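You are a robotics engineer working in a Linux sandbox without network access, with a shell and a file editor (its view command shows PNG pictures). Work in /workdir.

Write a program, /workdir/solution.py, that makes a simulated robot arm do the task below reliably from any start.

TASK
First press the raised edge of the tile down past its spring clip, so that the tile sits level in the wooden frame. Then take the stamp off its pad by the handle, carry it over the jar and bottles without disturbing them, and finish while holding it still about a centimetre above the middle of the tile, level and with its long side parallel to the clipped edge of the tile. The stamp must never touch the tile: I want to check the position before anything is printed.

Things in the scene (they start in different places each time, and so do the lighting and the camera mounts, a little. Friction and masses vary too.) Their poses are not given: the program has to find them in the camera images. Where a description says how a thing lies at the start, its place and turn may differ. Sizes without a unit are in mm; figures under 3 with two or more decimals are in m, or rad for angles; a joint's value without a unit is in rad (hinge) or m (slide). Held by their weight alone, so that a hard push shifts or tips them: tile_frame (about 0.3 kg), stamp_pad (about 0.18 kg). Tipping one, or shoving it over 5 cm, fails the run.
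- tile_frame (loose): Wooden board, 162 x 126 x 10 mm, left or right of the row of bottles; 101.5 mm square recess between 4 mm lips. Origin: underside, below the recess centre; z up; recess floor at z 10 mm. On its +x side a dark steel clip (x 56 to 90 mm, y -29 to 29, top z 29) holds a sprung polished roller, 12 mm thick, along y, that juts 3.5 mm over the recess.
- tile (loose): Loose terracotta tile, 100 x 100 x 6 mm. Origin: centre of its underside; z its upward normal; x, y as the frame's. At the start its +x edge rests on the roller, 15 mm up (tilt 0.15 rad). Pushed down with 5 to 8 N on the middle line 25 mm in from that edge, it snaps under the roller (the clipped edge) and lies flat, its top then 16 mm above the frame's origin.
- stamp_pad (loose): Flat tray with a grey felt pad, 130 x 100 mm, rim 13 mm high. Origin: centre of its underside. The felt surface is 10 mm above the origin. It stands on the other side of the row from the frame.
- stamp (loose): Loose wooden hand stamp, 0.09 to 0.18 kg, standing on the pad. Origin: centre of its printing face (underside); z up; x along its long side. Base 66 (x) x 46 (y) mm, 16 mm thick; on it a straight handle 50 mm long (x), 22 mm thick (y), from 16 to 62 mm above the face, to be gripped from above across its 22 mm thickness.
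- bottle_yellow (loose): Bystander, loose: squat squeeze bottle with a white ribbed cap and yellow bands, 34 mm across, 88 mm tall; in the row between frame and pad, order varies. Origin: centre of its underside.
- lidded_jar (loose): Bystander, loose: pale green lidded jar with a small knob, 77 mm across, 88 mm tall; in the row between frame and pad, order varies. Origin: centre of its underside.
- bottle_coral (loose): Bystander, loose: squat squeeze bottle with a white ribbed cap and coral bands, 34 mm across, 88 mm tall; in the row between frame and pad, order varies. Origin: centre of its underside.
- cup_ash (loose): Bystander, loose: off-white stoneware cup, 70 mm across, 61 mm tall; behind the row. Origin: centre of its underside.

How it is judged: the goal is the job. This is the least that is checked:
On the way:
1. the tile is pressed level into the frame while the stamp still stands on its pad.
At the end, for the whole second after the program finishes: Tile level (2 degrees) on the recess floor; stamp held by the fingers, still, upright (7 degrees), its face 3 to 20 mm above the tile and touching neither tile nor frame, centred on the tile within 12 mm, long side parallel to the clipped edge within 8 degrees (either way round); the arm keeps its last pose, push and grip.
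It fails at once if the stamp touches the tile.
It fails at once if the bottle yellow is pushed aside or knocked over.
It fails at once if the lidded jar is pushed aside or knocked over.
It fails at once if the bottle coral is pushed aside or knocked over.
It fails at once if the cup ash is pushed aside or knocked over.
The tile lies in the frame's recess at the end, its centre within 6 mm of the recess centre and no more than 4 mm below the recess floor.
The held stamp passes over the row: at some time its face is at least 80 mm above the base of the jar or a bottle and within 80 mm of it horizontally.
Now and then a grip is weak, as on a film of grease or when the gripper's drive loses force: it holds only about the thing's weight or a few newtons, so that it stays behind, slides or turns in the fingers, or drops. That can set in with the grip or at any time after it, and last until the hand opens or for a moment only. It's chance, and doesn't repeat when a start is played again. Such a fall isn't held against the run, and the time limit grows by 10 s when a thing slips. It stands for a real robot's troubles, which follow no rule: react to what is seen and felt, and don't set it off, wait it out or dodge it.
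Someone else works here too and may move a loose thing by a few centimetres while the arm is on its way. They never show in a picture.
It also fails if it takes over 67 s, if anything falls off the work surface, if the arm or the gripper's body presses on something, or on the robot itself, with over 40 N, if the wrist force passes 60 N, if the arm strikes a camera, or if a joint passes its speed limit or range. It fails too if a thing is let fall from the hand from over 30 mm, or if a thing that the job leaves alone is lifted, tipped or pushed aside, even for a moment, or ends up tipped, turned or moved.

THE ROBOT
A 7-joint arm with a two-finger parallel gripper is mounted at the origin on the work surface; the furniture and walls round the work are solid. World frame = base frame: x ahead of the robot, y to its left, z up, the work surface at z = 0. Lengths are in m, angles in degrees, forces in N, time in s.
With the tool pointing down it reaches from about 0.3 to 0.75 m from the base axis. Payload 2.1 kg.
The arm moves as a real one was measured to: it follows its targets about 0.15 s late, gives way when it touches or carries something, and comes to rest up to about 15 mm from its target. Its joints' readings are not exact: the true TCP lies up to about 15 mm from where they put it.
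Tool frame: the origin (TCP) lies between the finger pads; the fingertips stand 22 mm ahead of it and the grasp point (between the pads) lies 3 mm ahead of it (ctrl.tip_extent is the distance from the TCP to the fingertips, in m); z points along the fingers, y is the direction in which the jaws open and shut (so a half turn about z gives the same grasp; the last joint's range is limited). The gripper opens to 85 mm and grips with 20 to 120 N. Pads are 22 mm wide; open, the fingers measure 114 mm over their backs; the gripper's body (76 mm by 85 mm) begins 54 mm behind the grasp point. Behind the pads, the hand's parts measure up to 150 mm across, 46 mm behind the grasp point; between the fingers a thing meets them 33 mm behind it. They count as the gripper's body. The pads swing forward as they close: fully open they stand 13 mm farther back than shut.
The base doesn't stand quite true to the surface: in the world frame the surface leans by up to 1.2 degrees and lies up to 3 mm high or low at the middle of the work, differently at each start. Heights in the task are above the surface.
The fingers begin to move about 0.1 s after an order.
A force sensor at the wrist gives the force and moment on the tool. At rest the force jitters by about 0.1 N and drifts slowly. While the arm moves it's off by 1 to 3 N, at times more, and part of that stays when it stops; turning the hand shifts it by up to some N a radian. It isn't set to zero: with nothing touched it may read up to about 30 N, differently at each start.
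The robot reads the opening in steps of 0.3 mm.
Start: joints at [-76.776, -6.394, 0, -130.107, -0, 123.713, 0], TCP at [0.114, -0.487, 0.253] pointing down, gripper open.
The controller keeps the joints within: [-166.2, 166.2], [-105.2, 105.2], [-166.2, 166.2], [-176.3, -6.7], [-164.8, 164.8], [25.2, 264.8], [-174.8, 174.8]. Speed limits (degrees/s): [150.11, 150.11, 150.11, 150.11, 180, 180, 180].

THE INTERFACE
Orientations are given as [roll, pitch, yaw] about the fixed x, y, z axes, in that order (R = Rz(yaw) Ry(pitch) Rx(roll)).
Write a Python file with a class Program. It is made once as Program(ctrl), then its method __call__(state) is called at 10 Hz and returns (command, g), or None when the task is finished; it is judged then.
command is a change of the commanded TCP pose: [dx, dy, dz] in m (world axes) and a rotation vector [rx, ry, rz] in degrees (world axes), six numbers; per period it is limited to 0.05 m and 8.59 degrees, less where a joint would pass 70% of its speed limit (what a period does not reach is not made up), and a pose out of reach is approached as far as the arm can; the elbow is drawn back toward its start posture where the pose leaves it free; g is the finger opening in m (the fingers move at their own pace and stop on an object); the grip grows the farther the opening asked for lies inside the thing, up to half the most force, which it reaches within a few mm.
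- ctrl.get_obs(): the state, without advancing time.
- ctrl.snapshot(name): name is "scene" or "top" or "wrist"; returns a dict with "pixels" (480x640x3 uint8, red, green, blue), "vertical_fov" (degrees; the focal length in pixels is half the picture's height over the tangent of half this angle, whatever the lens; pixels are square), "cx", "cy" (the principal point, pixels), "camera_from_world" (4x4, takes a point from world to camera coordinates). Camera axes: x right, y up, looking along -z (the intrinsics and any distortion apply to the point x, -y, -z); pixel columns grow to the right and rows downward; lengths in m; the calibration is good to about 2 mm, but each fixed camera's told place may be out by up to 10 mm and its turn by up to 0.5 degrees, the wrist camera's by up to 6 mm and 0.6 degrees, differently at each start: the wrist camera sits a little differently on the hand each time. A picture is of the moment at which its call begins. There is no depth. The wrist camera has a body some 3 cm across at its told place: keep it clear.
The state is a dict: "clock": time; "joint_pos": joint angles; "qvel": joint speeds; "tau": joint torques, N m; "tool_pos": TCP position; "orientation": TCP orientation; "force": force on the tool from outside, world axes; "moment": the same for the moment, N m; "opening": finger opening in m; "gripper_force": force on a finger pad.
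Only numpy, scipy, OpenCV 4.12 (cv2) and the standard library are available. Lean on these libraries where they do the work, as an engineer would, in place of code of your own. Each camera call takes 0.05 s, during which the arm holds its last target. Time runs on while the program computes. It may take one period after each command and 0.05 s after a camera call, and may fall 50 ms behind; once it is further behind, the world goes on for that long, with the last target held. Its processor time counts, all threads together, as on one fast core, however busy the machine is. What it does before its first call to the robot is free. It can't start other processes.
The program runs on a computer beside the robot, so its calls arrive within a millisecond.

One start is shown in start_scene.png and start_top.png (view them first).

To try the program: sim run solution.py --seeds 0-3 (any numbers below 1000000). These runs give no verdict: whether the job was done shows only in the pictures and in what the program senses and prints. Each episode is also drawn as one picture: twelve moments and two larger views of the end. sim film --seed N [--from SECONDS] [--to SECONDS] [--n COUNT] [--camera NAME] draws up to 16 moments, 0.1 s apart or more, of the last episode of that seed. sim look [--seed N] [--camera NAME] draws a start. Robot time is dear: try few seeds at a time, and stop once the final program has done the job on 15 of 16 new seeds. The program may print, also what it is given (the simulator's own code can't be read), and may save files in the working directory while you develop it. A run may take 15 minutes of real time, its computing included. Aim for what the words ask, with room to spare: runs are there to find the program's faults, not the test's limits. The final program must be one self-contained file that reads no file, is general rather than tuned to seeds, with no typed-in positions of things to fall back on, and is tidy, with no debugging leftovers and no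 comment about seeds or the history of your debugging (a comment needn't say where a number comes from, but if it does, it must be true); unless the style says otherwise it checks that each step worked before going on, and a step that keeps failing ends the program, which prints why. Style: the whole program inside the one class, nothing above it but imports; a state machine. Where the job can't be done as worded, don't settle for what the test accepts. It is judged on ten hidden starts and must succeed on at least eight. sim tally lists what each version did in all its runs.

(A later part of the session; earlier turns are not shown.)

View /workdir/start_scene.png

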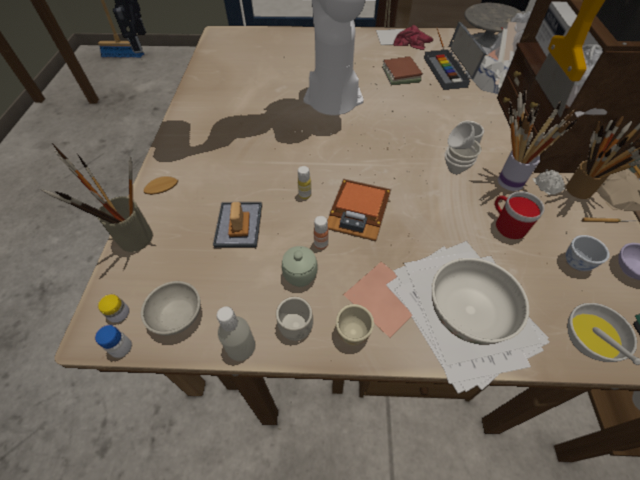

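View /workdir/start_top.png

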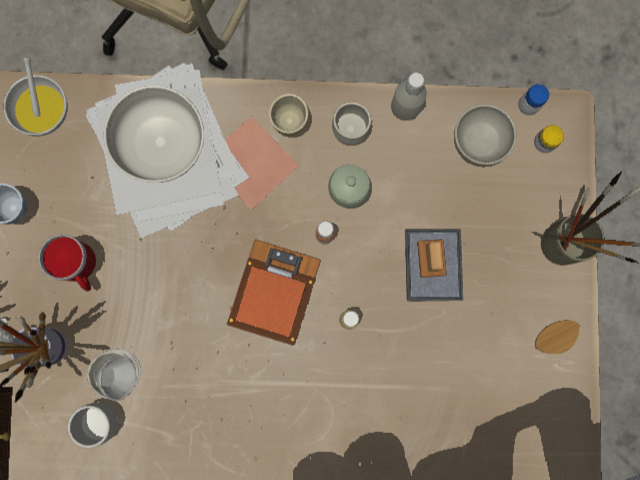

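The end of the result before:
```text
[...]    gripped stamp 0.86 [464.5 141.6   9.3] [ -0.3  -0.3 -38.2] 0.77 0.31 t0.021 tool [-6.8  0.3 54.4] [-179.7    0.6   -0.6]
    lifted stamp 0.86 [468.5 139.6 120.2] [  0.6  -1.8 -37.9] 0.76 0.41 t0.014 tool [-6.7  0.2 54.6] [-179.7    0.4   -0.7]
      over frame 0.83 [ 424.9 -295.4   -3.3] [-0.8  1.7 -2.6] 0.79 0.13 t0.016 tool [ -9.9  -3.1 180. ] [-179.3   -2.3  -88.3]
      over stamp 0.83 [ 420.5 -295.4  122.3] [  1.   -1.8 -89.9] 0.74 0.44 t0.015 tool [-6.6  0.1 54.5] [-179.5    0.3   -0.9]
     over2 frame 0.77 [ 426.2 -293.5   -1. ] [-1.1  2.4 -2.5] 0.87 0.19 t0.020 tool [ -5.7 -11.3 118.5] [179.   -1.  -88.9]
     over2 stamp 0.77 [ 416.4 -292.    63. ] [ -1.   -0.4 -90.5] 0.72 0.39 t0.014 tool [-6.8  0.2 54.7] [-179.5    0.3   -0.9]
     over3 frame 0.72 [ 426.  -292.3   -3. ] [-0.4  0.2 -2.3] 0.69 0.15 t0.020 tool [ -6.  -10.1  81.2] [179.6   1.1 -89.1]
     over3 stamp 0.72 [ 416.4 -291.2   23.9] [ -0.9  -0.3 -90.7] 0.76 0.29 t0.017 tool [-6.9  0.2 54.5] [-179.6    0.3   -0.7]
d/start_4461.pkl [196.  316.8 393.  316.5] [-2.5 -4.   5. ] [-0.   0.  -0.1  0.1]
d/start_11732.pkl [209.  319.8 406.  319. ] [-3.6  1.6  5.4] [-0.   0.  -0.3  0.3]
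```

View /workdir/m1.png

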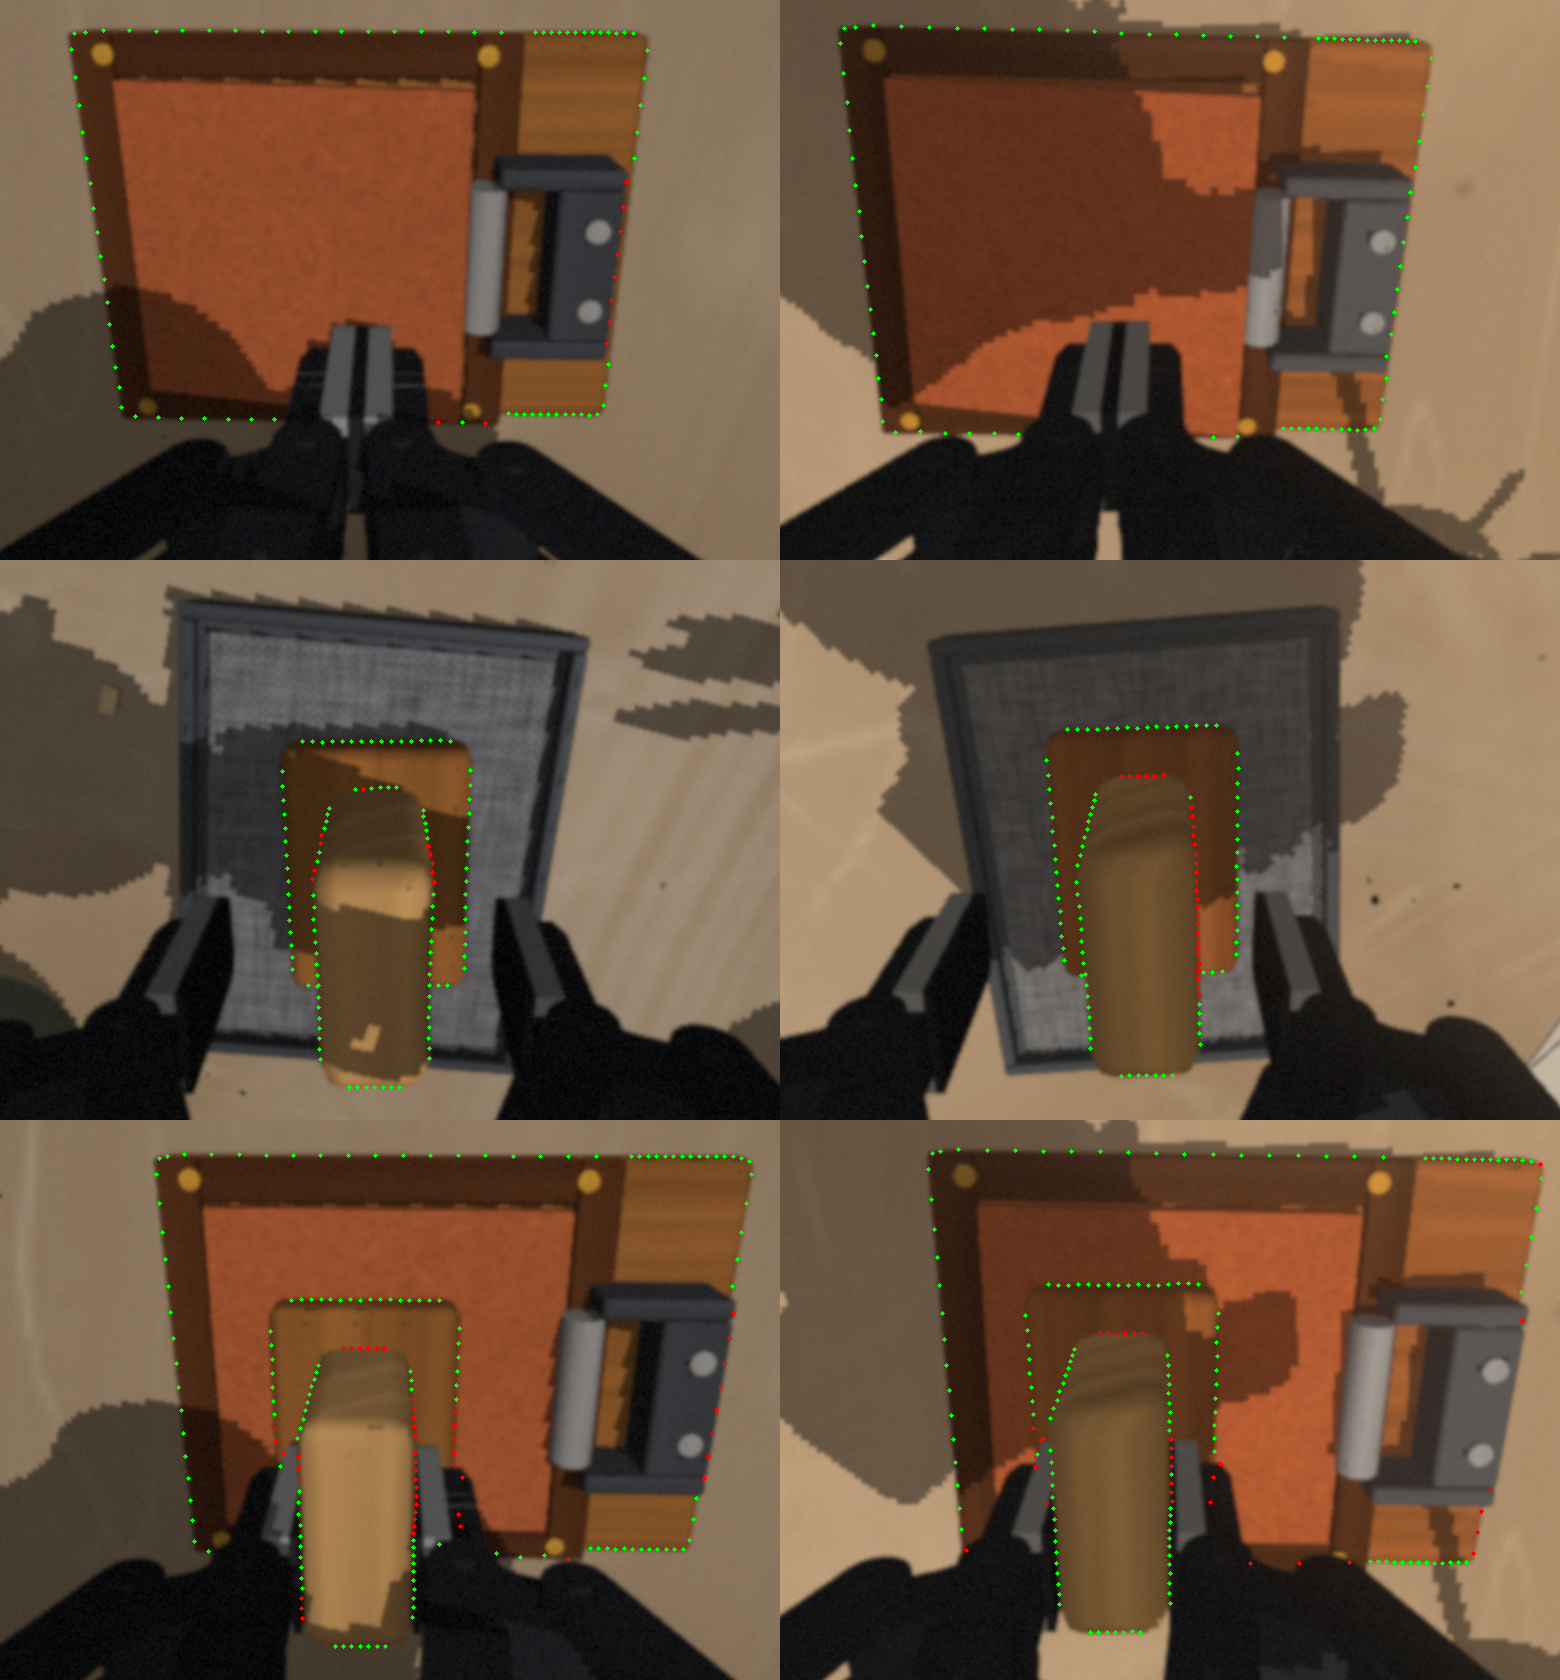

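```bash
cd /workdir; cat > solution.py <<'E'
import itertools
from collections import deque
from types import SimpleNamespace

import cv2
import numpy as np
from scipy.optimize import least_squares
from scipy.spatial.transform import Rotation


class Program:
    """Press the tile into its frame, then hold the stamp a centimetre above it.

    A state machine: each state is a generator that yields one arm command per
    period and returns the name of the next state. Poses are 4x4 matrices;
    lengths are in m and angles in rad.

    The top camera only says where to look. Close work is steered by outlines
    fitted in the wrist picture. The last gap is measured between stamp and frame
    in one picture, so the errors of the arm and of the camera mount cancel.
    """

    class Failure(Exception):
        """The job cannot go on; the message says why."""

    # Shapes as (low corner, high corner, edge radius), in their own frames.
    BOARD = ((-0.063, -0.063, 0.0), (0.099, 0.063, 0.010), 0.0)
    LIPS = ((-0.063, -0.063, 0.0), (0.063, 0.063, 0.014), 0.0)
    CLIP = ((0.046, -0.029, 0.010), (0.090, 0.029, 0.029), 0.0)
    SEATED_TILE = ((-0.05, -0.05, 0.014), (0.05, 0.05, 0.016), 0.0)
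    BASE = ((-0.033, -0.023, 0.002), (0.033, 0.023, 0.016), 0.003)
    HANDLE = ((-0.025, -0.011, 0.010), (0.025, 0.011, 0.062), 0.005)

    CELL = 0.003                    # resolution of the plan views that are searched
    REACH = ((0.28, -0.42), (0.75, 0.42))
    TILE_TOP = 0.016
    GAP = 0.011                     # stamp face above the tile at the end
    PRESS_X = 0.024                 # from the tile's centre toward the clip
    PRESS_FORCE = 12.0
    GRASP_HEIGHT = 0.044            # TCP above the stamp's face
    OPEN = 0.055
    TRAVEL_HEIGHT = 0.175           # TCP; a held stamp then clears the row by about 4 cm
    BUMP_FORCE = 25.0
    MAX_VISITS = 4
    TIME_LIMIT = 67.0
    SLIP_ALLOWANCE = 10.0
    REGRIP_TIME = 22.0

    def __init__(self, ctrl):
        cv2.setNumThreads(1)
        self.ctrl = ctrl
        self.states = {state.__name__: state for state in (
            self.survey, self.find_frame, self.press_tile, self.check_tile,
            self.find_stamp, self.grasp_stamp, self.lift_stamp, self.carry_stamp,
            self.hover_stamp, self.put_back, self.seek_fallen_stamp)}
        self.visits = dict.fromkeys(self.states, 0)
        self.state = "survey"
        self.steps = self.survey()
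        self.trouble = "none"
        self.deadline = self.TIME_LIMIT
        self.obs = self.tool = self.free_force = None
        self.sent = deque(maxlen=4)     # (time, step) of the latest commands
        self.opening = 0.085
        self.tool_in_camera = None
        self.mount_error = np.zeros(3)  # of the wrist camera, in the tool frame
        self.frame = self.stamp = None  # world poses; the stamp's is where it last stood
        self.row = []                   # (xy, radius) of the jar and bottles
        self.side = 0.0                 # hand's yaw relative to the frame
        self.held = self.gripped = None  # stamp in the tool frame: now, and as gripped
        self.doubts = 0                 # pictures in a row that don't confirm the grip
        self.crossed = False

    def __call__(self, state):
        self.obs = state
        self.tool = self.pose(state["tool_pos"], np.radians(state["orientation"]))
        if self.free_force is None:
            self.free_force = np.array(state["force"])
        try:
            self.check_limits()
            while self.state != "done":
                try:
                    step = next(self.steps)
                except StopIteration as stop:
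                    self.enter(stop.value)
                    continue
                self.sent.append((self.ctrl.get_obs()["clock"], step))
                return np.r_[step[:3], np.degrees(step[3:])], self.opening
        except self.Failure as why:
            print(f"Stopped in {self.state}: {why}")
        return None

    def enter(self, name):
        self.state = name
        if name != "done":
            self.visits[name] += 1
            if self.visits[name] > self.MAX_VISITS:
                raise self.Failure(f"too many tries; last trouble: {self.trouble}")
            self.steps = self.states[name]()

    def retry(self, name, trouble):
        """Report a failed step and name the state that deals with it."""
        self.trouble = trouble
        print(f"{self.obs['clock']:.1f} s, {self.state}: {trouble}")
        return name

    def check_limits(self):
        if np.linalg.norm(self.obs["force"] - self.free_force) > self.BUMP_FORCE:
            raise self.Failure("the hand ran into something")
        if self.obs["clock"] > self.deadline - 1.2:
            raise self.Failure("out of time")

    # ---------------------------------------------------------------- states

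    def survey(self):
        """Calibrate the wrist camera and find everything from above."""
        yield from self.wait(1)
        if not self.calibrate_wrist():
            return self.retry("survey", "fingertips not seen by the wrist camera")
        top = self.look("top")
        frame_score, self.frame = next(self.search(top, "frame", self.REACH, range(-180, 180, 6)))
        stamp_score, self.stamp = next(self.search(top, "stamp", self.REACH, range(-90, 90, 6)))
        self.find_row(top)
        if min(frame_score, stamp_score) < 0.7 or not self.row:
            return self.retry("survey", "frame, stamp or row not seen from above")
        # The camera goes on the row's side, away from the clutter round the work.
        self.side = np.copysign(np.pi / 2, self.between(self.stamp, self.frame) @ self.frame[:2, 1])
        return "find_frame"

    def find_frame(self):
        self.opening = 0.0
        yield from self.move(self.raised(self.press_pose()))
        if not self.locate_frame(self.look("wrist")):
            return self.retry("find_frame", "frame not seen by the wrist camera")
        return "press_tile"

    def press_tile(self):
        """Push with the shut fingers until the tile is felt to lie on the recess floor."""
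        if not (yield from self.approach(self.locate_frame, lambda: self.press_pose(0.024), 0.02)):
            return self.retry("find_frame", "could not line up with the tile")
        yield from self.wait(2)
        unloaded = self.obs["force"][2]
        goal = self.press_pose()
        for _ in range(50):
            force = self.obs["force"][2] - unloaded
            proud = self.tool[2, 3] - goal[2, 3]
            if force > self.PRESS_FORCE or proud < -0.008:
                break
            step = self.step_toward(goal, 0.02) if proud > 0.014 else np.zeros(6)
            step[2] = -0.0015
            yield step
        yield from self.move(self.press_pose(0.03), tolerance=0.015)
        if force <= self.PRESS_FORCE or abs(proud) > 0.006:
            return self.retry("find_frame", f"press ended {proud * 1e3:.0f} mm high at {force:.0f} N")
        return "check_tile"

    def check_tile(self):
        """See that the tile stayed level in the recess once the fingers left it."""
        yield from self.move(self.raised(self.press_pose()))
        view = self.look("wrist")
        if not self.locate_frame(view):
            return self.retry("check_tile", "frame not seen after the press")
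        cover = self.hand_cover(view) + [self.corners(self.CLIP, self.frame)]
        quality, tile = self.fit(view, [(self.SEATED_TILE, cover)], self.frame,
                                 (0.003, 0.003, 0.003, 0.02, 0.1, 0.02), (7, 4, 3), "light")
        seat = np.linalg.inv(self.frame) @ tile
        if quality < 0.5 or self.angle(seat) > np.radians(4) or np.hypot(*seat[:2, 3]) > 0.004:
            return self.retry("find_frame", "tile does not look seated")
        return "find_stamp"

    def find_stamp(self):
        self.opening = self.OPEN
        yield from self.move(self.raised(self.tool), tolerance=0.03)
        yield from self.move(self.raised(self.grasp_pose()))
        if not self.locate_stamp(self.look("wrist")):
            return self.retry("seek_fallen_stamp", "no upright stamp under the wrist camera")
        return "grasp_stamp"

    def grasp_stamp(self):
        if not (yield from self.approach(self.locate_stamp, self.grasp_pose, 0.06)):
            return self.retry("find_stamp", "could not line up with the stamp")
        self.opening = 0.0
        yield from self.wait(5)
        if not 0.018 < self.obs["opening"] < 0.026 or self.obs["gripper_force"] < 20:
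            yield from self.release()
            return self.retry("find_stamp", "no firm grip on the handle")
        # The jaws centre and square the stamp: only its slide and pitch are free.
        x, _, z = (np.linalg.inv(self.tool) @ self.stamp)[:3, 3]
        self.held = self.pose((x, 0, z), (np.pi, 0, 0))
        if not self.locate_held(self.look("wrist"), (0.01, 0.003, 0.01, 0.003, 0.02, 0.003)):
            yield from self.release()
            return self.retry("find_stamp", "stamp not seen between the fingers")
        self.gripped, self.doubts = self.held, 0
        return "lift_stamp"

    def lift_stamp(self):
        start = self.tool
        for height, speed in ((start[2, 3] + 0.03, 0.06), (self.TRAVEL_HEIGHT, 0.2)):
            recovery = yield from self.move(self.raised(start, height), speed, 0.012, carrying=True)
            if recovery:
                return recovery
        return "carry_stamp"

    def carry_stamp(self):
        """Cross above whichever of the jar and bottles lies most nearly on the way."""
        end = self.raised(self.hover_pose() @ np.linalg.inv(self.held))
        if not self.crossed:
            legs = [np.linalg.norm([self.tool[:2, 3] - xy, end[:2, 3] - xy], axis=1) for xy, _ in self.row]
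            best = int(np.argmin(np.sum(legs, axis=1)))
            via = self.displaced(self.tool, self.offset(self.tool, end) * legs[best][0] / legs[best].sum())
            via[:2, 3] = self.row[best][0]
            recovery = yield from self.move(self.raised(via), 0.25, 0.02, carrying=True)
            if recovery:
                return recovery
            self.crossed = True
        recovery = yield from self.move(end, 0.25, 0.012, carrying=True)
        return recovery or "hover_stamp"

    def hover_stamp(self):
        """Lower the stamp by sight and finish once it is seen at rest in its place."""
        good = misses = 0
        for _ in range(70):
            view = self.look("wrist")
            recovery = self.check_grip(view)
            if recovery:
                return recovery
            if self.doubts or not self.locate_frame(view):
                good, misses = 0, misses + 1
                if misses > 6:
                    break
                yield from self.wait(1)
                continue
            goal = self.hover_pose()
            error = self.offset(self.tool @ self.held, goal)
            aside, turn = np.linalg.norm(error[:2]), np.linalg.norm(error[3:])
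            worst = max(aside / 0.002, abs(error[2]) / 0.001, turn / np.radians(1.5))
            good = good + 1 if worst < (2 if good else 1) else 0
            if good > 3:
                print(f"Done: stamp {(self.GAP - error[2]) * 1e3:.1f} mm above the tile, "
                      f"{aside * 1e3:.1f} mm off centre, {np.degrees(turn):.1f} degrees off true")
                return "done"
            yield np.zeros(6) if good else self.descent_step(goal @ np.linalg.inv(self.held), 0.04)
        return self.retry("lift_stamp", "could not settle over the tile")

    def put_back(self):
        """Stand a slipping stamp where it was picked up, to grip it afresh."""
        def place():
            return self.stamp @ np.linalg.inv(self.held)

        unloaded = self.obs["force"][2]
        for _ in range(80):
            if self.obs["opening"] < 0.012:
                return self.retry("seek_fallen_stamp", "the stamp left the fingers")
            self.locate_held(self.look("wrist"))
            goal = place()
            height = self.tool[2, 3] - goal[2, 3]
            if np.linalg.norm(self.between(self.tool, goal)) > 0.025:
                clear = self.TRAVEL_HEIGHT + self.held[2, 3] - self.GRASP_HEIGHT
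                way = goal if self.tool[2, 3] > clear - 0.02 else self.tool
                yield self.step_toward(self.raised(way, clear), 0.3)
            elif height < 0.001 or (height < 0.03 and self.obs["force"][2] - unloaded > 5):
                yield from self.release()
                return "find_stamp"
            else:
                yield self.descent_step(self.raised(goal, goal[2, 3] - 0.003), 0.0)
        raise self.Failure("could not put the slipping stamp down")

    def seek_fallen_stamp(self):
        """Look for the stamp below the hand, then from above with the arm drawn aside."""
        yield from self.release()
        yield from self.move(self.raised(self.tool))
        self.stamp[:2, 3] = self.tool[:2, 3]
        if not self.locate_stamp(self.look("wrist")):
            yield from self.move(self.raised(self.tool, self.home[2, 3]), tolerance=0.04)
            yield from self.move(self.home, tolerance=0.05)
            top = self.look("top")
            self.find_row(top)
            found = itertools.islice(self.search(top, "stamp", self.REACH, range(-90, 90, 6)), 3)
            score, self.stamp = max(found, key=lambda match: match[0])
            if score < 0.7:
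                raise self.Failure("the stamp is not standing anywhere in sight")
        return "find_stamp"

    # ---------------------------------------------------------- goals, grip

    def press_pose(self, clearance=0.0):
        """Tool pose with the shut fingertips this far above the seated tile."""
        height = self.TILE_TOP + self.ctrl.tip_extent + clearance
        return self.frame @ self.pose((self.PRESS_X, 0, height), (np.pi, 0, self.side))

    def grasp_pose(self):
        return self.stamp @ self.pose((0, 0, self.GRASP_HEIGHT), (np.pi, 0, 0))

    def hover_pose(self):
        """Where the stamp is to end."""
        return self.frame @ self.pose((0, 0, self.TILE_TOP + self.GAP), (0, 0, self.side))

    def check_grip(self, view):
        """Return the state that recovers from a failing grip, or None if it holds."""
        if self.obs["opening"] < 0.012:
            self.deadline = self.TIME_LIMIT + self.SLIP_ALLOWANCE
            return self.retry("seek_fallen_stamp", "the stamp left the fingers")
        seen = self.locate_held(view)
        change = np.linalg.inv(self.gripped) @ self.held
        moved = max(np.linalg.norm(change[:3, 3]) / 0.003, self.angle(change) / np.radians(4))
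        self.doubts = self.doubts + 1 if moved > 1 or not seen else 0
        if moved > 2 or (moved > 1 and self.doubts > 1):
            self.deadline = self.TIME_LIMIT + self.SLIP_ALLOWANCE
            return self.retry("put_back", "the stamp moved in the fingers")
        if self.doubts > 3:
            return self.retry("put_back", "lost sight of the stamp in the fingers")
        if self.obs["gripper_force"] < 15:
            return self.retry("put_back", "the grip went weak")
        return None

    def release(self):
        self.opening, self.held = self.OPEN, None
        yield from self.wait(4)

    # ---------------------------------------------------------------- motion

    @staticmethod
    def wait(periods):
        for _ in range(periods):
            yield np.zeros(6)

    def move(self, goal, speed=0.35, tolerance=0.006, carrying=False):
        """Go to a tool pose; if the grip fails while carrying, return the recovery state."""
        for _ in range(80):
            recovery = carrying and self.check_grip(self.look("wrist"))
            if recovery:
                return recovery
            error = self.offset(self.tool, goal)
            if np.linalg.norm(error[:3]) < tolerance and np.linalg.norm(error[3:]) < 8 * tolerance:
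                return None
            yield self.step_toward(goal, speed)
        raise self.Failure("the arm does not reach its goal")

    def approach(self, locate, goal, standoff):
        """Descend onto a goal that follows a thing in the wrist picture; True on arrival."""
        unloaded = self.obs["force"][2]
        misses = 0
        for _ in range(60):
            misses = 0 if locate(self.look("wrist")) else misses + 1
            if misses > 3 or self.obs["force"][2] - unloaded > 7:
                break
            error = self.offset(self.tool, goal())
            if not misses and np.abs(error[:3]).max() < 0.002 and np.linalg.norm(error[3:]) < 0.04:
                return True
            yield np.zeros(6) if misses else self.descent_step(goal(), standoff)
        yield from self.move(self.raised(self.tool), tolerance=0.03)
        return False

    def descent_step(self, goal, standoff):
        """Head for the goal, but stay up to the standoff above it until lined up."""
        error = self.offset(self.tool, goal)
        astray = np.linalg.norm(error[:2]) + 0.03 * np.linalg.norm(error[3:])
        height = goal[2, 3] + np.interp(astray, (0.007, 0.014), (0, standoff))
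        speed = np.interp(abs(error[2]), (0.01, 0.08), (0.04, 0.16))
        return self.step_toward(self.raised(goal, height), speed)

    def step_toward(self, goal, speed):
        """One period of feedback on the measured pose, allowing for steps still under way."""
        now = self.obs["clock"]
        under_way = sum(step * np.interp(now - time, (0.1, 0.3), (1, 0)) for time, step in self.sent)
        step = 0.45 * (self.offset(self.tool, goal) - under_way)
        time, last = self.sent[-1]
        period = min(self.ctrl.get_obs()["clock"] - time, 0.15)
        for part, most, gain in ((slice(0, 2), speed, 0.8), (slice(2, 3), speed, 0.8), (slice(3, 6), 0.95, 4.0)):
            limit = min(most * period, np.linalg.norm(last[part]) + gain * period ** 2)
            step[part] *= limit / max(np.linalg.norm(step[part]), limit)
        return step

    # ------------------------------------------------------- finding things

    def calibrate_wrist(self):
        """Find how the wrist camera sits on the hand from the open, black finger pads."""
        view = self.look("wrist")
        self.home = self.tool
        half_gap = self.obs["opening"] / 2 + 0.002
        tips = np.array([(x, y, self.ctrl.tip_extent - 0.013)
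                         for x in (0.011, -0.011) for y in (half_gap, -half_gap)])

        def tip_pixels(error):
            return self.project(view, self.apply(self.tool, tips + self.mount_error - error))

        zoom, half = 4, 42
        expected = tip_pixels(np.zeros(3))
        grey = np.exp(view.light[..., 0])
        inner, upper = [], []
        for finger in (0, 1):
            u, v = expected[finger::2].mean(axis=0).astype(int) - (half, half - 10)
            patch = cv2.resize(grey[v:v + 2 * half, u:u + 2 * half], None, fx=zoom, fy=zoom)
            dark = patch < np.percentile(patch, (8, 70)) @ (0.7, 0.3)
            count, _, stats, _ = cv2.connectedComponentsWithStats(dark.astype(np.uint8))
            if count < 2:
                return False
            left, top, width = stats[1 + stats[1:, cv2.CC_STAT_AREA].argmax(), :3] / zoom
            inner.append(u + left + (0 if finger else width) - 0.5)
            upper.append(v + top - 0.5)

        def residuals(error):
            pixels = tip_pixels(error)
            return np.r_[pixels[:2, 0] - inner, pixels[2:, 1] - upper]

        self.mount_error = least_squares(residuals, np.zeros(3), x_scale=0.001).x
        return np.abs(self.mount_error).max() < 0.018

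    def find_row(self, top):
        self.row = []
        for name, count, radius in (("jar", 1, 0.039), ("cap", 2, 0.017)):
            for score, pose in itertools.islice(self.search(top, name, self.REACH, [0]), count):
                if score > 0.72:
                    self.row.append((pose[:2, 3], radius))

    def locate_frame(self, view):
        cover = self.hand_cover(view)

        def parts(pose):
            above = cover + [self.corners(self.CLIP, pose)]
            return [(self.LIPS, above), (self.BOARD, above + [self.corners(self.LIPS, pose)])]

        found, self.frame = self.locate(view, "frame", self.frame, parts, range(-30, 31, 5))
        return found

    def locate_stamp(self, view):
        found, self.stamp = self.locate(view, "stamp", self.stamp,
                                        lambda pose: self.stamp_parts(view, pose), range(-90, 90, 6))
        if self.stamp[0, 0] < -0.2:
            self.stamp = self.stamp @ self.pose((0, 0, 0), (0, 0, np.pi))
        return found

    def locate_held(self, view, freedom=(0.02, 0.0001, 0.02, 0.0002, 0.05, 0.0002)):
        """Update the stamp's pose in the fingers; False if its outline isn't found."""
        for slide, reaches in ((0, (6, 3)), (0.006, (14, 7, 3)), (0.018, (14, 7, 3))):
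            guess = view.tool @ self.pose((0, 0, slide)) @ self.held
            quality, pose = self.fit(view, self.stamp_parts(view, guess), guess, freedom, reaches)
            if quality > 0.6:
                self.held = np.linalg.inv(view.tool) @ pose
                return True
        return False

    def locate(self, view, name, known, parts, turns):
        """Follow a standing thing from its known pose, or search round it if it has moved.

        Returns whether it was found, and its best known pose. Its lean is measured
        only from high up, where the hand hides none of it.
        """
        lean = 0.01 if view.tool[2, 3] > 0.11 else 0.0003
        freedom = (0.05, 0.05, 0.02, lean, lean, 0.5)
        quality, pose = self.fit(view, parts(known), known, freedom, (5, 3))
        if quality < 0.8:
            area = (known[:2, 3] - 0.1, known[:2, 3] + 0.1)
            yaw = np.degrees(np.arctan2(known[1, 0], known[0, 0]))
            _, guess = next(self.search(view, name, area, yaw + np.array(turns), known[2, 3]))
            guess[:3, :3] = Rotation.align_vectors(known[:3, 2], (0, 0, 1))[0].as_matrix() @ guess[:3, :3]
            _, guess = self.fit(view, parts(guess), guess, (0.05, 0.05, 0.02, 0.001, 0.001, 0.5), (12, 7))
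            fresh = self.fit(view, parts(guess), guess, freedom, (5, 3))
            if fresh[0] > quality:
                quality, pose = fresh
        found = quality > 0.62 and pose[2, 2] > np.cos(np.radians(7))
        return found, pose if found else known

    def stamp_parts(self, view, pose):
        return [(self.HANDLE, []), (self.BASE, self.hand_cover(view, False) + [self.corners(self.HANDLE, pose)])]

    def hand_cover(self, view, with_stamp=True):
        """Corner points of the convex pieces of the hand that hide things from its camera."""
        half_gap = self.obs["opening"] / 2
        finger = [(x, half_gap + y, z) for x in (-0.012, 0.012)
                  for y, z in ((0, 0.022), (0.014, 0.022), (0, -0.03), (0.018, -0.03))]
        knuckle = [(x, half_gap + y, z) for x in (-0.02, 0.02)
                   for y, z in ((0, -0.016), (0.03, -0.016), (0, -0.08), (0.07, -0.08))]
        cover = [self.apply(view.tool, np.multiply(piece, (1, side, 1)))
                 for piece in (finger, knuckle) for side in (1, -1)]
        if with_stamp and self.held is not None:
            cover += [self.corners(box, view.tool @ self.held) for box in (self.BASE, self.HANDLE)]
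        return cover

    # ---------------------------------------------------------------- vision

    def look(self, camera):
        """Take a picture, as log brightness and log colour ratios (which shadows don't change)."""
        shot = self.ctrl.snapshot(camera)
        from_world, tool = np.array(shot["camera_from_world"]), None
        if camera == "wrist":
            if self.tool_in_camera is None:
                self.tool_in_camera = from_world @ self.tool
            tool = np.linalg.inv(from_world) @ self.tool_in_camera
            from_world[:3, 3] -= self.tool_in_camera[:3, :3] @ self.mount_error
        focal = len(shot["pixels"]) / 2 / np.tan(np.radians(shot["vertical_fov"]) / 2)
        lens = np.array([[focal, 0, -shot["cx"]], [0, -focal, -shot["cy"]], [0, 0, -1]])
        log = cv2.log(cv2.GaussianBlur(shot["pixels"].astype(np.float32), (5, 5), 0.7) + 3)
        return SimpleNamespace(matrix=lens @ from_world[:3], focal=focal, tool=tool,
                               colour=cv2.transform(log, np.array([[1.0, -1, 0], [0, 1, -1]])),
                               light=cv2.transform(log, np.full((1, 3), 1 / 3))[..., None])

    def search(self, view, name, area, yaws, floor=None):
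        """Match a thing's pattern in a plan view of an area; yield (score, pose), best first.

        The yaws are in degrees; floor is the height of the thing's origin, if known.
        """
        def box(x, y, half_x, half_y):
            return np.clip(0.5 + np.minimum(half_x - abs(x), half_y - abs(y)) / self.CELL, 0, 1)

        def disc(x, y, radius):
            return np.clip(0.5 + (radius - np.hypot(x, y)) / self.CELL, 0, 1)

        # Half size, origin's height, pattern's height above it, colour mix, least contrast, pattern.
        size, origin, height, mix, contrast, pattern = {
            "frame": (0.125, 0.0, 0.012, (1, 1), 0.15,
                      lambda x, y: box(x - 0.018, y, 0.081, 0.063) - 1.2 * box(x - 0.07, y, 0.02, 0.029)),
            "stamp": (0.042, 0.01, 0.016, (1, 1), 0.15,
                      lambda x, y: box(x, y, 0.033, 0.023) - 0.3 * box(x, y, 0.025, 0.011)),
            "jar": (0.051, 0.0, 0.045, (-1, 0), 0.06, lambda x, y: disc(x, y, 0.0375)),
            "cap": (0.021, 0.0, 0.086, (-1, -1), 0.08, lambda x, y: disc(x, y, 0.0125)),
        }[name]
        floor = origin if floor is None else floor
        half = round(size / self.CELL)
        low, high = np.array(area)
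        x0, y0 = low - half * self.CELL
        plane = np.array([[self.CELL, 0, x0], [0, self.CELL, y0], [0, 0, floor + height], [0, 0, 1]])
        colour = cv2.GaussianBlur(cv2.transform(view.colour, np.array([mix], float)), (5, 5), 0.8)
        colour = np.clip(colour - np.median(colour[:300:6, ::6]), -0.6, 0.9)
        plan = cv2.warpPerspective(colour, view.matrix @ plane, ((high - low) / self.CELL).astype(int) + 2 * half,
                                   flags=cv2.INTER_LINEAR | cv2.WARP_INVERSE_MAP)
        y, x = np.mgrid[-half:half + 1, -half:half + 1] * self.CELL
        yaws = np.radians(yaws)
        scores = np.array([
            cv2.matchTemplate(plan, pattern(x * c + y * s, y * c - x * s).astype(np.float32), cv2.TM_CCOEFF_NORMED)
            for c, s in zip(np.cos(yaws), np.sin(yaws))])
        variance = cv2.blur(plan ** 2, x.shape) - cv2.blur(plan, x.shape) ** 2
        scores *= np.sqrt(np.clip(variance[half:-half, half:-half] / contrast ** 2, 0, 1))
        while True:
            turn, row, column = np.unravel_index(scores.argmax(), scores.shape)
            position = (*(low + self.CELL * np.array([column, row])), floor)
            yield scores[turn, row, column], self.pose(position, (0, 0, yaws[turn]))
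            scores[:, max(row - half, 0):row + half, max(column - half, 0):column + half] = -1

    def fit(self, view, parts, guess, freedom, reaches, channel="colour"):
        """Pull a thing's outline onto the picture's edges; return (share that fits, pose).

        parts are (box, pieces that may hide it). freedom is the move along or about
        each of the thing's axes that costs as much as one pixel of misfit. Each
        round looks for edges within the next of the reaches, in pixels.
        """
        def moved(change):
            return guess @ self.displaced(np.eye(4), change * freedom)

        change = np.zeros(6)
        masks = [self.mask(view, cover) for _, cover in parts]
        for reach in reaches:
            samples = np.vstack([self.outline(view, box, moved(change), mask)
                                 for (box, _), mask in zip(parts, masks)])
            if len(samples) < 12:
                return 0.0, guess
            points, normals, pixels = samples[:, :3], samples[:, 3:5], samples[:, 5:]
            distance, sharp = self.find_edges(view, channel, pixels, normals, reach)

            def across(change):
                return (self.project(view, self.apply(moved(change), points)) * normals).sum(axis=1)

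            def residuals(change):
                misfit = (across(change) - target)[sharp]
                return np.r_[misfit / (1 + (4 * misfit / reach) ** 2) ** 0.4, change]

            target = across(change) + distance
            change = least_squares(residuals, change, method="lm", ftol=1e-3, max_nfev=60).x
        return np.mean(sharp & (abs(across(change) - target) < 1.5)), moved(change)

    def mask(self, view, cover):
        hidden = np.zeros(view.light.shape[:2], np.uint8)
        for piece in cover:
            hull = cv2.convexHull(self.project(view, piece).round().astype(np.int32))
            cv2.fillConvexPoly(hidden, hull, 1)
            cv2.polylines(hidden, [hull], True, 1, 5)
        hidden[[0, -1]] = hidden[:, [0, -1]] = 1
        return hidden

    def outline(self, view, box, pose, hidden):
        """Visible samples of a rounded box's silhouette, as rows of (point, normal, pixel)."""
        low, high, radius = box
        core = self.corners((np.add(low, radius), np.subtract(high, radius)), np.eye(4))
        flat = self.project(view, self.apply(pose, core))
        hull = cv2.convexHull(flat.astype(np.float32), returnPoints=False)[:, 0]
        rows = [np.empty((0, 7))]
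        for a, b in zip(hull, np.roll(hull, -1)):
            du, dv = flat[b] - flat[a]
            count = min(int(np.hypot(du, dv) / 4), 16)
            if count > 1:
                points = np.linspace(core[a], core[b], 2 * count + 1)[1::2]
                world = self.apply(pose, points)
                normals = np.tile((dv, -du), (count, 1)) / np.hypot(du, dv)
                depth = self.apply(view.matrix, world)[:, 2:]
                rows.append(np.c_[points, normals, self.project(view, world) + normals * radius * view.focal / depth])
        rows = np.vstack(rows)
        u, v = np.clip(rows[:, 5:].round(), 0, np.subtract(hidden.shape[::-1], 1)).astype(int).T
        return rows[hidden[v, u] == 0]

    @staticmethod
    def find_edges(view, channel, pixels, normals, reach):
        """Distance along each normal to the strongest near edge, and whether it is a clear one."""
        along = np.arange(-reach - 1, reach + 1.1, 0.5)
        lines = pixels[:, None] + normals[:, None] * along[:, None]
        tangents = (normals[:, ::-1] * (1, -1))[:, None]

        def rise(image):
            profile = np.mean([cv2.remap(image, (lines + k * tangents).astype(np.float32), None, cv2.INTER_LINEAR,
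                                         borderMode=cv2.BORDER_REPLICATE) for k in (-1.5, 0, 1.5)], axis=0)
            return profile[:, 4:] - profile[:, :-4]

        along, rows = along[2:-2], np.arange(len(pixels))
        brightening = rise(view.light)
        strength = np.linalg.norm(rise(view.colour), axis=2) if channel == "colour" else -brightening
        best = (strength * np.exp(-0.5 * (along / reach) ** 2)).argmax(axis=1)
        peak = strength[rows, best]
        weight = np.maximum(strength - 0.6 * peak[:, None], 1e-9) * (abs(along - along[best, None]) < 2.1)
        distance = weight @ along / weight.sum(axis=1)
        if channel == "colour":
            # Blur drags a colour edge toward its darker side.
            distance += 0.6 * brightening[rows, best]
        return distance, peak > 0.07

    # -------------------------------------------------------------- geometry

    @staticmethod
    def pose(position, angles=(0, 0, 0)):
        matrix = np.eye(4)
        matrix[:3, :3] = Rotation.from_euler("xyz", angles).as_matrix()
        matrix[:3, 3] = position
        return matrix

    @staticmethod
    def offset(start, end):
        """Shift and rotation vector, in world axes, from one pose to another."""
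        turn = Rotation.from_matrix(end[:3, :3] @ start[:3, :3].T)
        return np.r_[end[:3, 3] - start[:3, 3], turn.as_rotvec()]

    @staticmethod
    def displaced(pose, offset):
        result = pose.copy()
        result[:3, :3] = cv2.Rodrigues(offset[3:])[0] @ pose[:3, :3]
        result[:3, 3] += offset[:3]
        return result

    @classmethod
    def raised(cls, pose, height=None):
        result = pose.copy()
        result[2, 3] = cls.TRAVEL_HEIGHT if height is None else height
        return result

    @staticmethod
    def between(start, end):
        return end[:2, 3] - start[:2, 3]

    @staticmethod
    def angle(pose):
        return Rotation.from_matrix(pose[:3, :3]).magnitude()

    @staticmethod
    def apply(matrix, points):
        return points @ matrix[:3, :3].T + matrix[:3, 3]

    @classmethod
    def corners(cls, box, pose):
        return cls.apply(pose, np.array(list(itertools.product(*zip(box[0], box[1])))))

    @classmethod
    def project(cls, view, points):
        rays = cls.apply(view.matrix, points)
        return rays[:, :2] / rays[:, 2:]
E
cat > off.py <<'E'
import pickle,glob,numpy as np,time
from solution import *
np.set_printoptions(precision=1,suppress=True,linewidth=200)
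class C:
    tip_extent=.022
    def snapshot(s,n): return s.S[n]
class P(Program):
    def fit(s,*a):
        r=super().fit(*a);s.q.append(round(float(r[0]),2));return r
def d(T): return np.r_[T[:3,3]*1e3,Rotation.from_matrix(T[:3,:3]).as_euler('xyz',degrees=True)]
for f in sorted(glob.glob('d/p2*')):
    c=C();p=P(c);log,pics=pickle.load(open(f,'rb'))
    for tag,st,S in pics:
        c.S=S;p.obs=st;p.tool=p.pose(st['tool_pos'],np.radians(st['orientation']));p.q=[];t=time.process_time()
        if tag=='start':
            list(p.survey());print(p.mount_error*1e3,p.row,p.side,time.process_time()-t);continue
        v=p.look('wrist');print('%10s'%tag,end=' ')
        if tag[:4] in('fram','pres','over'): print('F',p.locate_frame(v),d(p.frame),end=' ')
        if tag[:8]=='frame_hi':
            q,T=p.fit(v,[(p.SEATED_TILE,p.hand_cover(v)+[p.corners(p.CLIP,p.frame)])],p.frame,(0.003, 0.003, 0.003, 0.02, 0.1, 0.02),(7,4,3),'light');print('tile',d(np.linalg.inv(p.frame)@T),end=' ')
        if tag=='pressed': print('proud',(p.tool-p.press_pose())[2,3]*1e3,end=' ')
        if tag[:4] in('stam','arou'):
            print('S',p.locate_stamp(v),d(p.stamp),end=' ')
            if tag=='stamp_lo':
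                qq=list(p.q);B=((-.065,-.05,0),(.065,.05,.013),0)
                q,T=max((p.fit(v,[(B,p.hand_cover(v))],p.stamp@p.pose((x,y,-.01),(0,0,a)),(.05,.05,.02,.01,.01,.5),(14,7,3,3)) for x in(-.015,0,.015) for y in(-.01,0,.01) for a in(-.1,.1)),key=lambda r:r[0]);print('on pad',q,d(np.linalg.inv(T)@p.stamp),end=' ');p.q=qq
        if tag=='gripped':
            x,_,z=(np.linalg.inv(p.tool)@p.stamp)[:3,3];p.held=p.pose((x,0,z),(np.pi,0,0));print('H',p.locate_held(v,(0.01, 0.003, 0.01, 0.003, 0.02, 0.003)),d(p.held),end=' ')
        elif p.held is not None: print('H',p.locate_held(v),d(p.held),end=' ')
        print(p.q,'%.3f'%(time.process_time()-t))
E
OMP_NUM_THREADS=1 python3 off.py
```

```text
[-8.8  0.4 -3.7] [(array([0.5, 0.1]), 0.039), (array([0.4, 0. ]), 0.017), (array([0.6, 0. ]), 0.017)] -1.5707963267948966 0.11495641000000001
  frame_hi F True [ 497.5 -155.4   -2.    -0.2    0.    11. ] tile [ 0.7  1.2 11.3 -1.3 -8.4  0.2] [0.66, 0.97, 0.9, 1.0] 0.038
  frame_lo F True [ 497.8 -153.2   -0.5   -0.2    0.    11. ] [0.85] 0.010
   pressed F True [ 497.8 -151.7    0.1   -0.2    0.    11.1] proud 0.14178037858224996 [1.0] 0.008
 frame_hi2 F True [ 497.7 -154.9   -1.7   -0.4    0.1   11. ] tile [-0.1  0.5  4.6 -0.7 -0.9 -0.2] [1.0, 1.0] 0.012
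  stamp_hi S True [440.7 219.7  13.8   0.3  -0.3  15.3] [0.2, 0.84, 0.99] 0.024
  stamp_lo S True [439.9 221.2  15.4   0.3  -0.1  15.5] on pad 1.0 [-2.5  3.4  9.3  0.1  0.3  5.5] [1.0] 0.159
    around S True [439.1 222.3  16.6   0.3  -0.1  15.5] [0.92] 0.007
   gripped H True [  -8.8   -0.3   46.2 -179.9    1.1    0.1] [0.94] 0.006
    lifted H True [  -8.3   -0.3   45.5 -179.9    3.1    0.1] [0.93] 0.006
      over F True [ 498.4 -155.4   -2.1   -0.2    0.1   10.9] H True [  -8.7   -0.3   45.3 -179.9    2.6    0.1] [0.93, 0.94] 0.010
     over2 F True [ 498.5 -153.8   -0.8   -0.2    0.2   11. ] H True [  -8.7   -0.2   45.6 -179.9    2.1    0.1] [0.98, 0.93] 0.011
     over3 F True [ 498.7 -152.5    0.1   -0.2    0.2   11.1] H True [  -8.8   -0.2   45.8 -179.9    1.7    0.1] [0.98, 0.94] 0.011
[-6.3 -4.5 -1.3] [(array([ 0.4, -0. ]), 0.039), (array([ 0.5, -0. ]), 0.017), (array([ 0.6, -0. ]), 0.017)] -1.5707963267948966 0.08598943000000003
  frame_hi F True [ 425.1 -291.1    2.7   -0.2    0.5   -2.6] tile [ 0.6  0.9 11.  -1.1 -6.9 -0.1] [0.14, 0.98, 0.98, 0.95] 0.036
  frame_lo F True [ 425.7 -289.2    3.4   -0.2    0.5   -2.5] [0.95] 0.008
   pressed F True [ 426.4 -288.     3.9   -0.2    0.5   -2.3] proud 1.3894521514284386 [0.9] 0.007
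 frame_hi2 F True [ 425.  -290.9    3.3   -0.6    0.9   -2.4] tile [-0.4 -0.2  3.6 -0.6  0.3 -0.3] [0.99, 0.92] 0.013
  stamp_hi S True [466.7 144.2  12.3  -0.6   0.  -37.3] [0.4, 0.89, 0.99] 0.024
  stamp_lo S True [465.3 146.1  13.7  -0.9   0.1 -37.4] on pad 1.0 [-7.6 -1.2  9.6 -0.   0.4 -2.7] [0.99] 0.143
    around S True [464.6 147.9  15.1  -0.9   0.1 -37. ] [0.78, 0.79, 0.78] 0.024
   gripped H True [ -10.4   -0.1   48.  -180.     1.    -0.1] [0.93] 0.008
    lifted H True [ -10.4   -0.2   48.  -180.     1.1   -0.1] [0.89] 0.006
      over F True [ 425.6 -291.7    2.6   -0.7    1.3   -2.5] H True [ -10.6   -0.2   47.  -180.     1.    -0.1] [0.97, 0.89] 0.013
     over2 F True [ 426.7 -290.     3.7   -0.9    1.6   -2.4] H True [ -10.5   -0.2   47.5 -180.     1.9   -0.1] [0.98, 0.89] 0.013
     over3 F True [ 427.4 -288.7    4.3   -0.9    1.6   -2.4] H True [ -10.5   -0.2   47.3 -180.     2.    -0.1] [0.98, 0.91] 0.011
```

```bash
cd /workdir; python3 - <<'E'
s=open('solution.py').read()
s=s.replace('''        if channel == "colour":
            # Blur drags a colour edge toward its darker side.
            distance += 0.6 * brightening[rows, best]
        return distance, peak > 0.07''','''        # On a log scale, blur drags an edge toward its darker side.
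        return distance + 0.6 * brightening[rows, best], peak > 0.07''')
open('solution.py','w').write(s)
E
cat > tune.py <<'E'
exec(open('off.py').read().split('for f in')[0])
V=[]
for f in sorted(glob.glob('d/p2*')):
    c=C();p=P(c);log,pics=pickle.load(open(f,'rb'))
    for tag,st,S in pics:
        c.S=S;p.obs=st;p.tool=p.pose(st['tool_pos'],np.radians(st['orientation']));p.q=[]
        if tag=='start': list(p.survey());continue
        v=p.look('wrist')
        if tag[:4] in('stam','arou'): p.locate_stamp(v);V.append((p,st,v,p.stamp,0))
        if tag=='gripped':
            x,_,z=(np.linalg.inv(p.tool)@p.stamp)[:3,3];p.held=p.pose((x,0,z),(np.pi,0,0));p.locate_held(v,(0.01, 0.003, 0.01, 0.003, 0.02, 0.003))
        if p.held is not None: V.append((p,st,v,v.tool@p.held,1))
R=[]
for bz,br,hz,hr in itertools.product((0,.002,.004),(.002,.003),(.006,.008,.01,.012),(.004,.005,.006)):
    E=[];H=[]
    for p,st,v,T,h in V:
        p.obs=st;p.BASE=((-.033,-.023,bz),(.033,.023,.016),br);p.HANDLE=((-.025,-.011,hz),(.025,.011,.062),hr)
        parts=p.stamp_parts(v,T);q,T=p.fit(v,parts,T,(.05,.05,.05,.01,.05 if h else .003,.1),(4,3))
        o=np.vstack([p.outline(v,b,T,p.mask(v,c)) for b,c in parts]);dd,ok=p.find_edges(v,'colour',o[:,5:],o[:,3:5],3);E.append(np.minimum(abs(dd),1.5).mean())
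        if h:H.append(d(np.linalg.inv(v.tool)@T)[[2,4]])
    R.append((round(np.mean(E),3),bz,br,hz,hr,str(np.array(H).T.ravel())))
for r in sorted(R)[:10]:print(*r)
E
OMP_NUM_THREADS=1 python3 tune.py; python3 off.py | grep tile
```

```text
0.363 0 0.003 0.012 0.005 [45.7 45.6 45.9 46.  46.  48.  48.8 48.1 47.8 47.9  3.   3.8  2.9  2.7  2.5  2.   1.   1.5  2.4  2. ]
0.377 0.002 0.003 0.012 0.005 [45.6 45.6 45.8 45.8 45.9 47.8 48.3 48.  47.6 47.8  2.2  3.   2.   1.8  1.6  1.4  0.6  0.7  1.7  1.3]
0.38 0.002 0.002 0.012 0.004 [46.6 46.6 47.  47.1 47.2 49.4 50.1 49.  49.2 49.3  2.6  3.4  2.1  1.9  1.6  1.1  0.1 -0.1  1.4  1. ]
0.381 0.002 0.003 0.012 0.004 [46.3 46.5 46.8 46.7 46.9 49.2 49.8 48.4 48.9 49.2  2.5  3.1  1.9  1.8  1.4  0.9 -0.   0.   1.2  0.8]
0.382 0.002 0.003 0.006 0.005 [45.5 45.6 45.8 45.9 45.9 47.8 48.4 48.  47.4 47.7  2.4  3.   2.1  1.8  1.6  1.4  0.5  0.9  2.   1.4]
0.384 0.002 0.003 0.01 0.005 [45.5 45.5 45.8 45.9 45.9 47.8 48.5 48.  47.5 47.7  2.3  3.1  2.   1.8  1.6  1.4  0.4  0.8  1.9  1.4]
0.385 0 0.002 0.012 0.005 [46.  45.7 46.  46.2 46.2 48.4 48.9 48.4 48.3 48.2  3.1  4.1  3.1  2.8  2.6  2.1  1.3  1.9  2.2  2. ]
0.385 0.002 0.002 0.006 0.004 [46.5 46.6 47.  47.  47.2 49.3 50.  48.7 48.8 49.1  2.7  3.4  2.2  2.   1.7  1.2  0.3  0.5  1.8  1.3]
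0.385 0.002 0.003 0.006 0.004 [46.3 46.4 46.7 46.6 46.9 49.1 49.7 48.2 48.6 49.   2.5  3.1  2.   2.1  1.6  1.   0.1  0.4  1.6  1.1]
0.385 0.004 0.003 0.008 0.004 [46.4 46.3 46.6 46.6 46.8 48.8 49.3 47.7 48.5 48.8  1.3  2.3  1.   0.9  0.4  0.2 -0.7 -0.1  0.7  0.1]
  frame_hi F True [ 497.5 -155.4   -2.    -0.2    0.    11. ] tile [ 0.7  0.9 10.2 -1.2 -8.5  0.2] [0.66, 0.97, 0.9, 1.0] 0.037
 frame_hi2 F True [ 497.7 -154.9   -1.7   -0.4    0.1   11. ] tile [-0.2  0.2  3.5 -0.6 -0.9 -0.2] [1.0, 1.0] 0.013
  frame_hi F True [ 425.1 -291.1    2.7   -0.2    0.5   -2.6] tile [ 0.7  0.7 10.4 -1.  -6.9 -0.1] [0.14, 0.98, 0.98, 0.93] 0.040
 frame_hi2 F True [ 425.  -290.9    3.3   -0.6    0.9   -2.4] tile [-0.4 -0.3  2.9 -0.6  0.3 -0.2] [0.99, 0.91] 0.015
```

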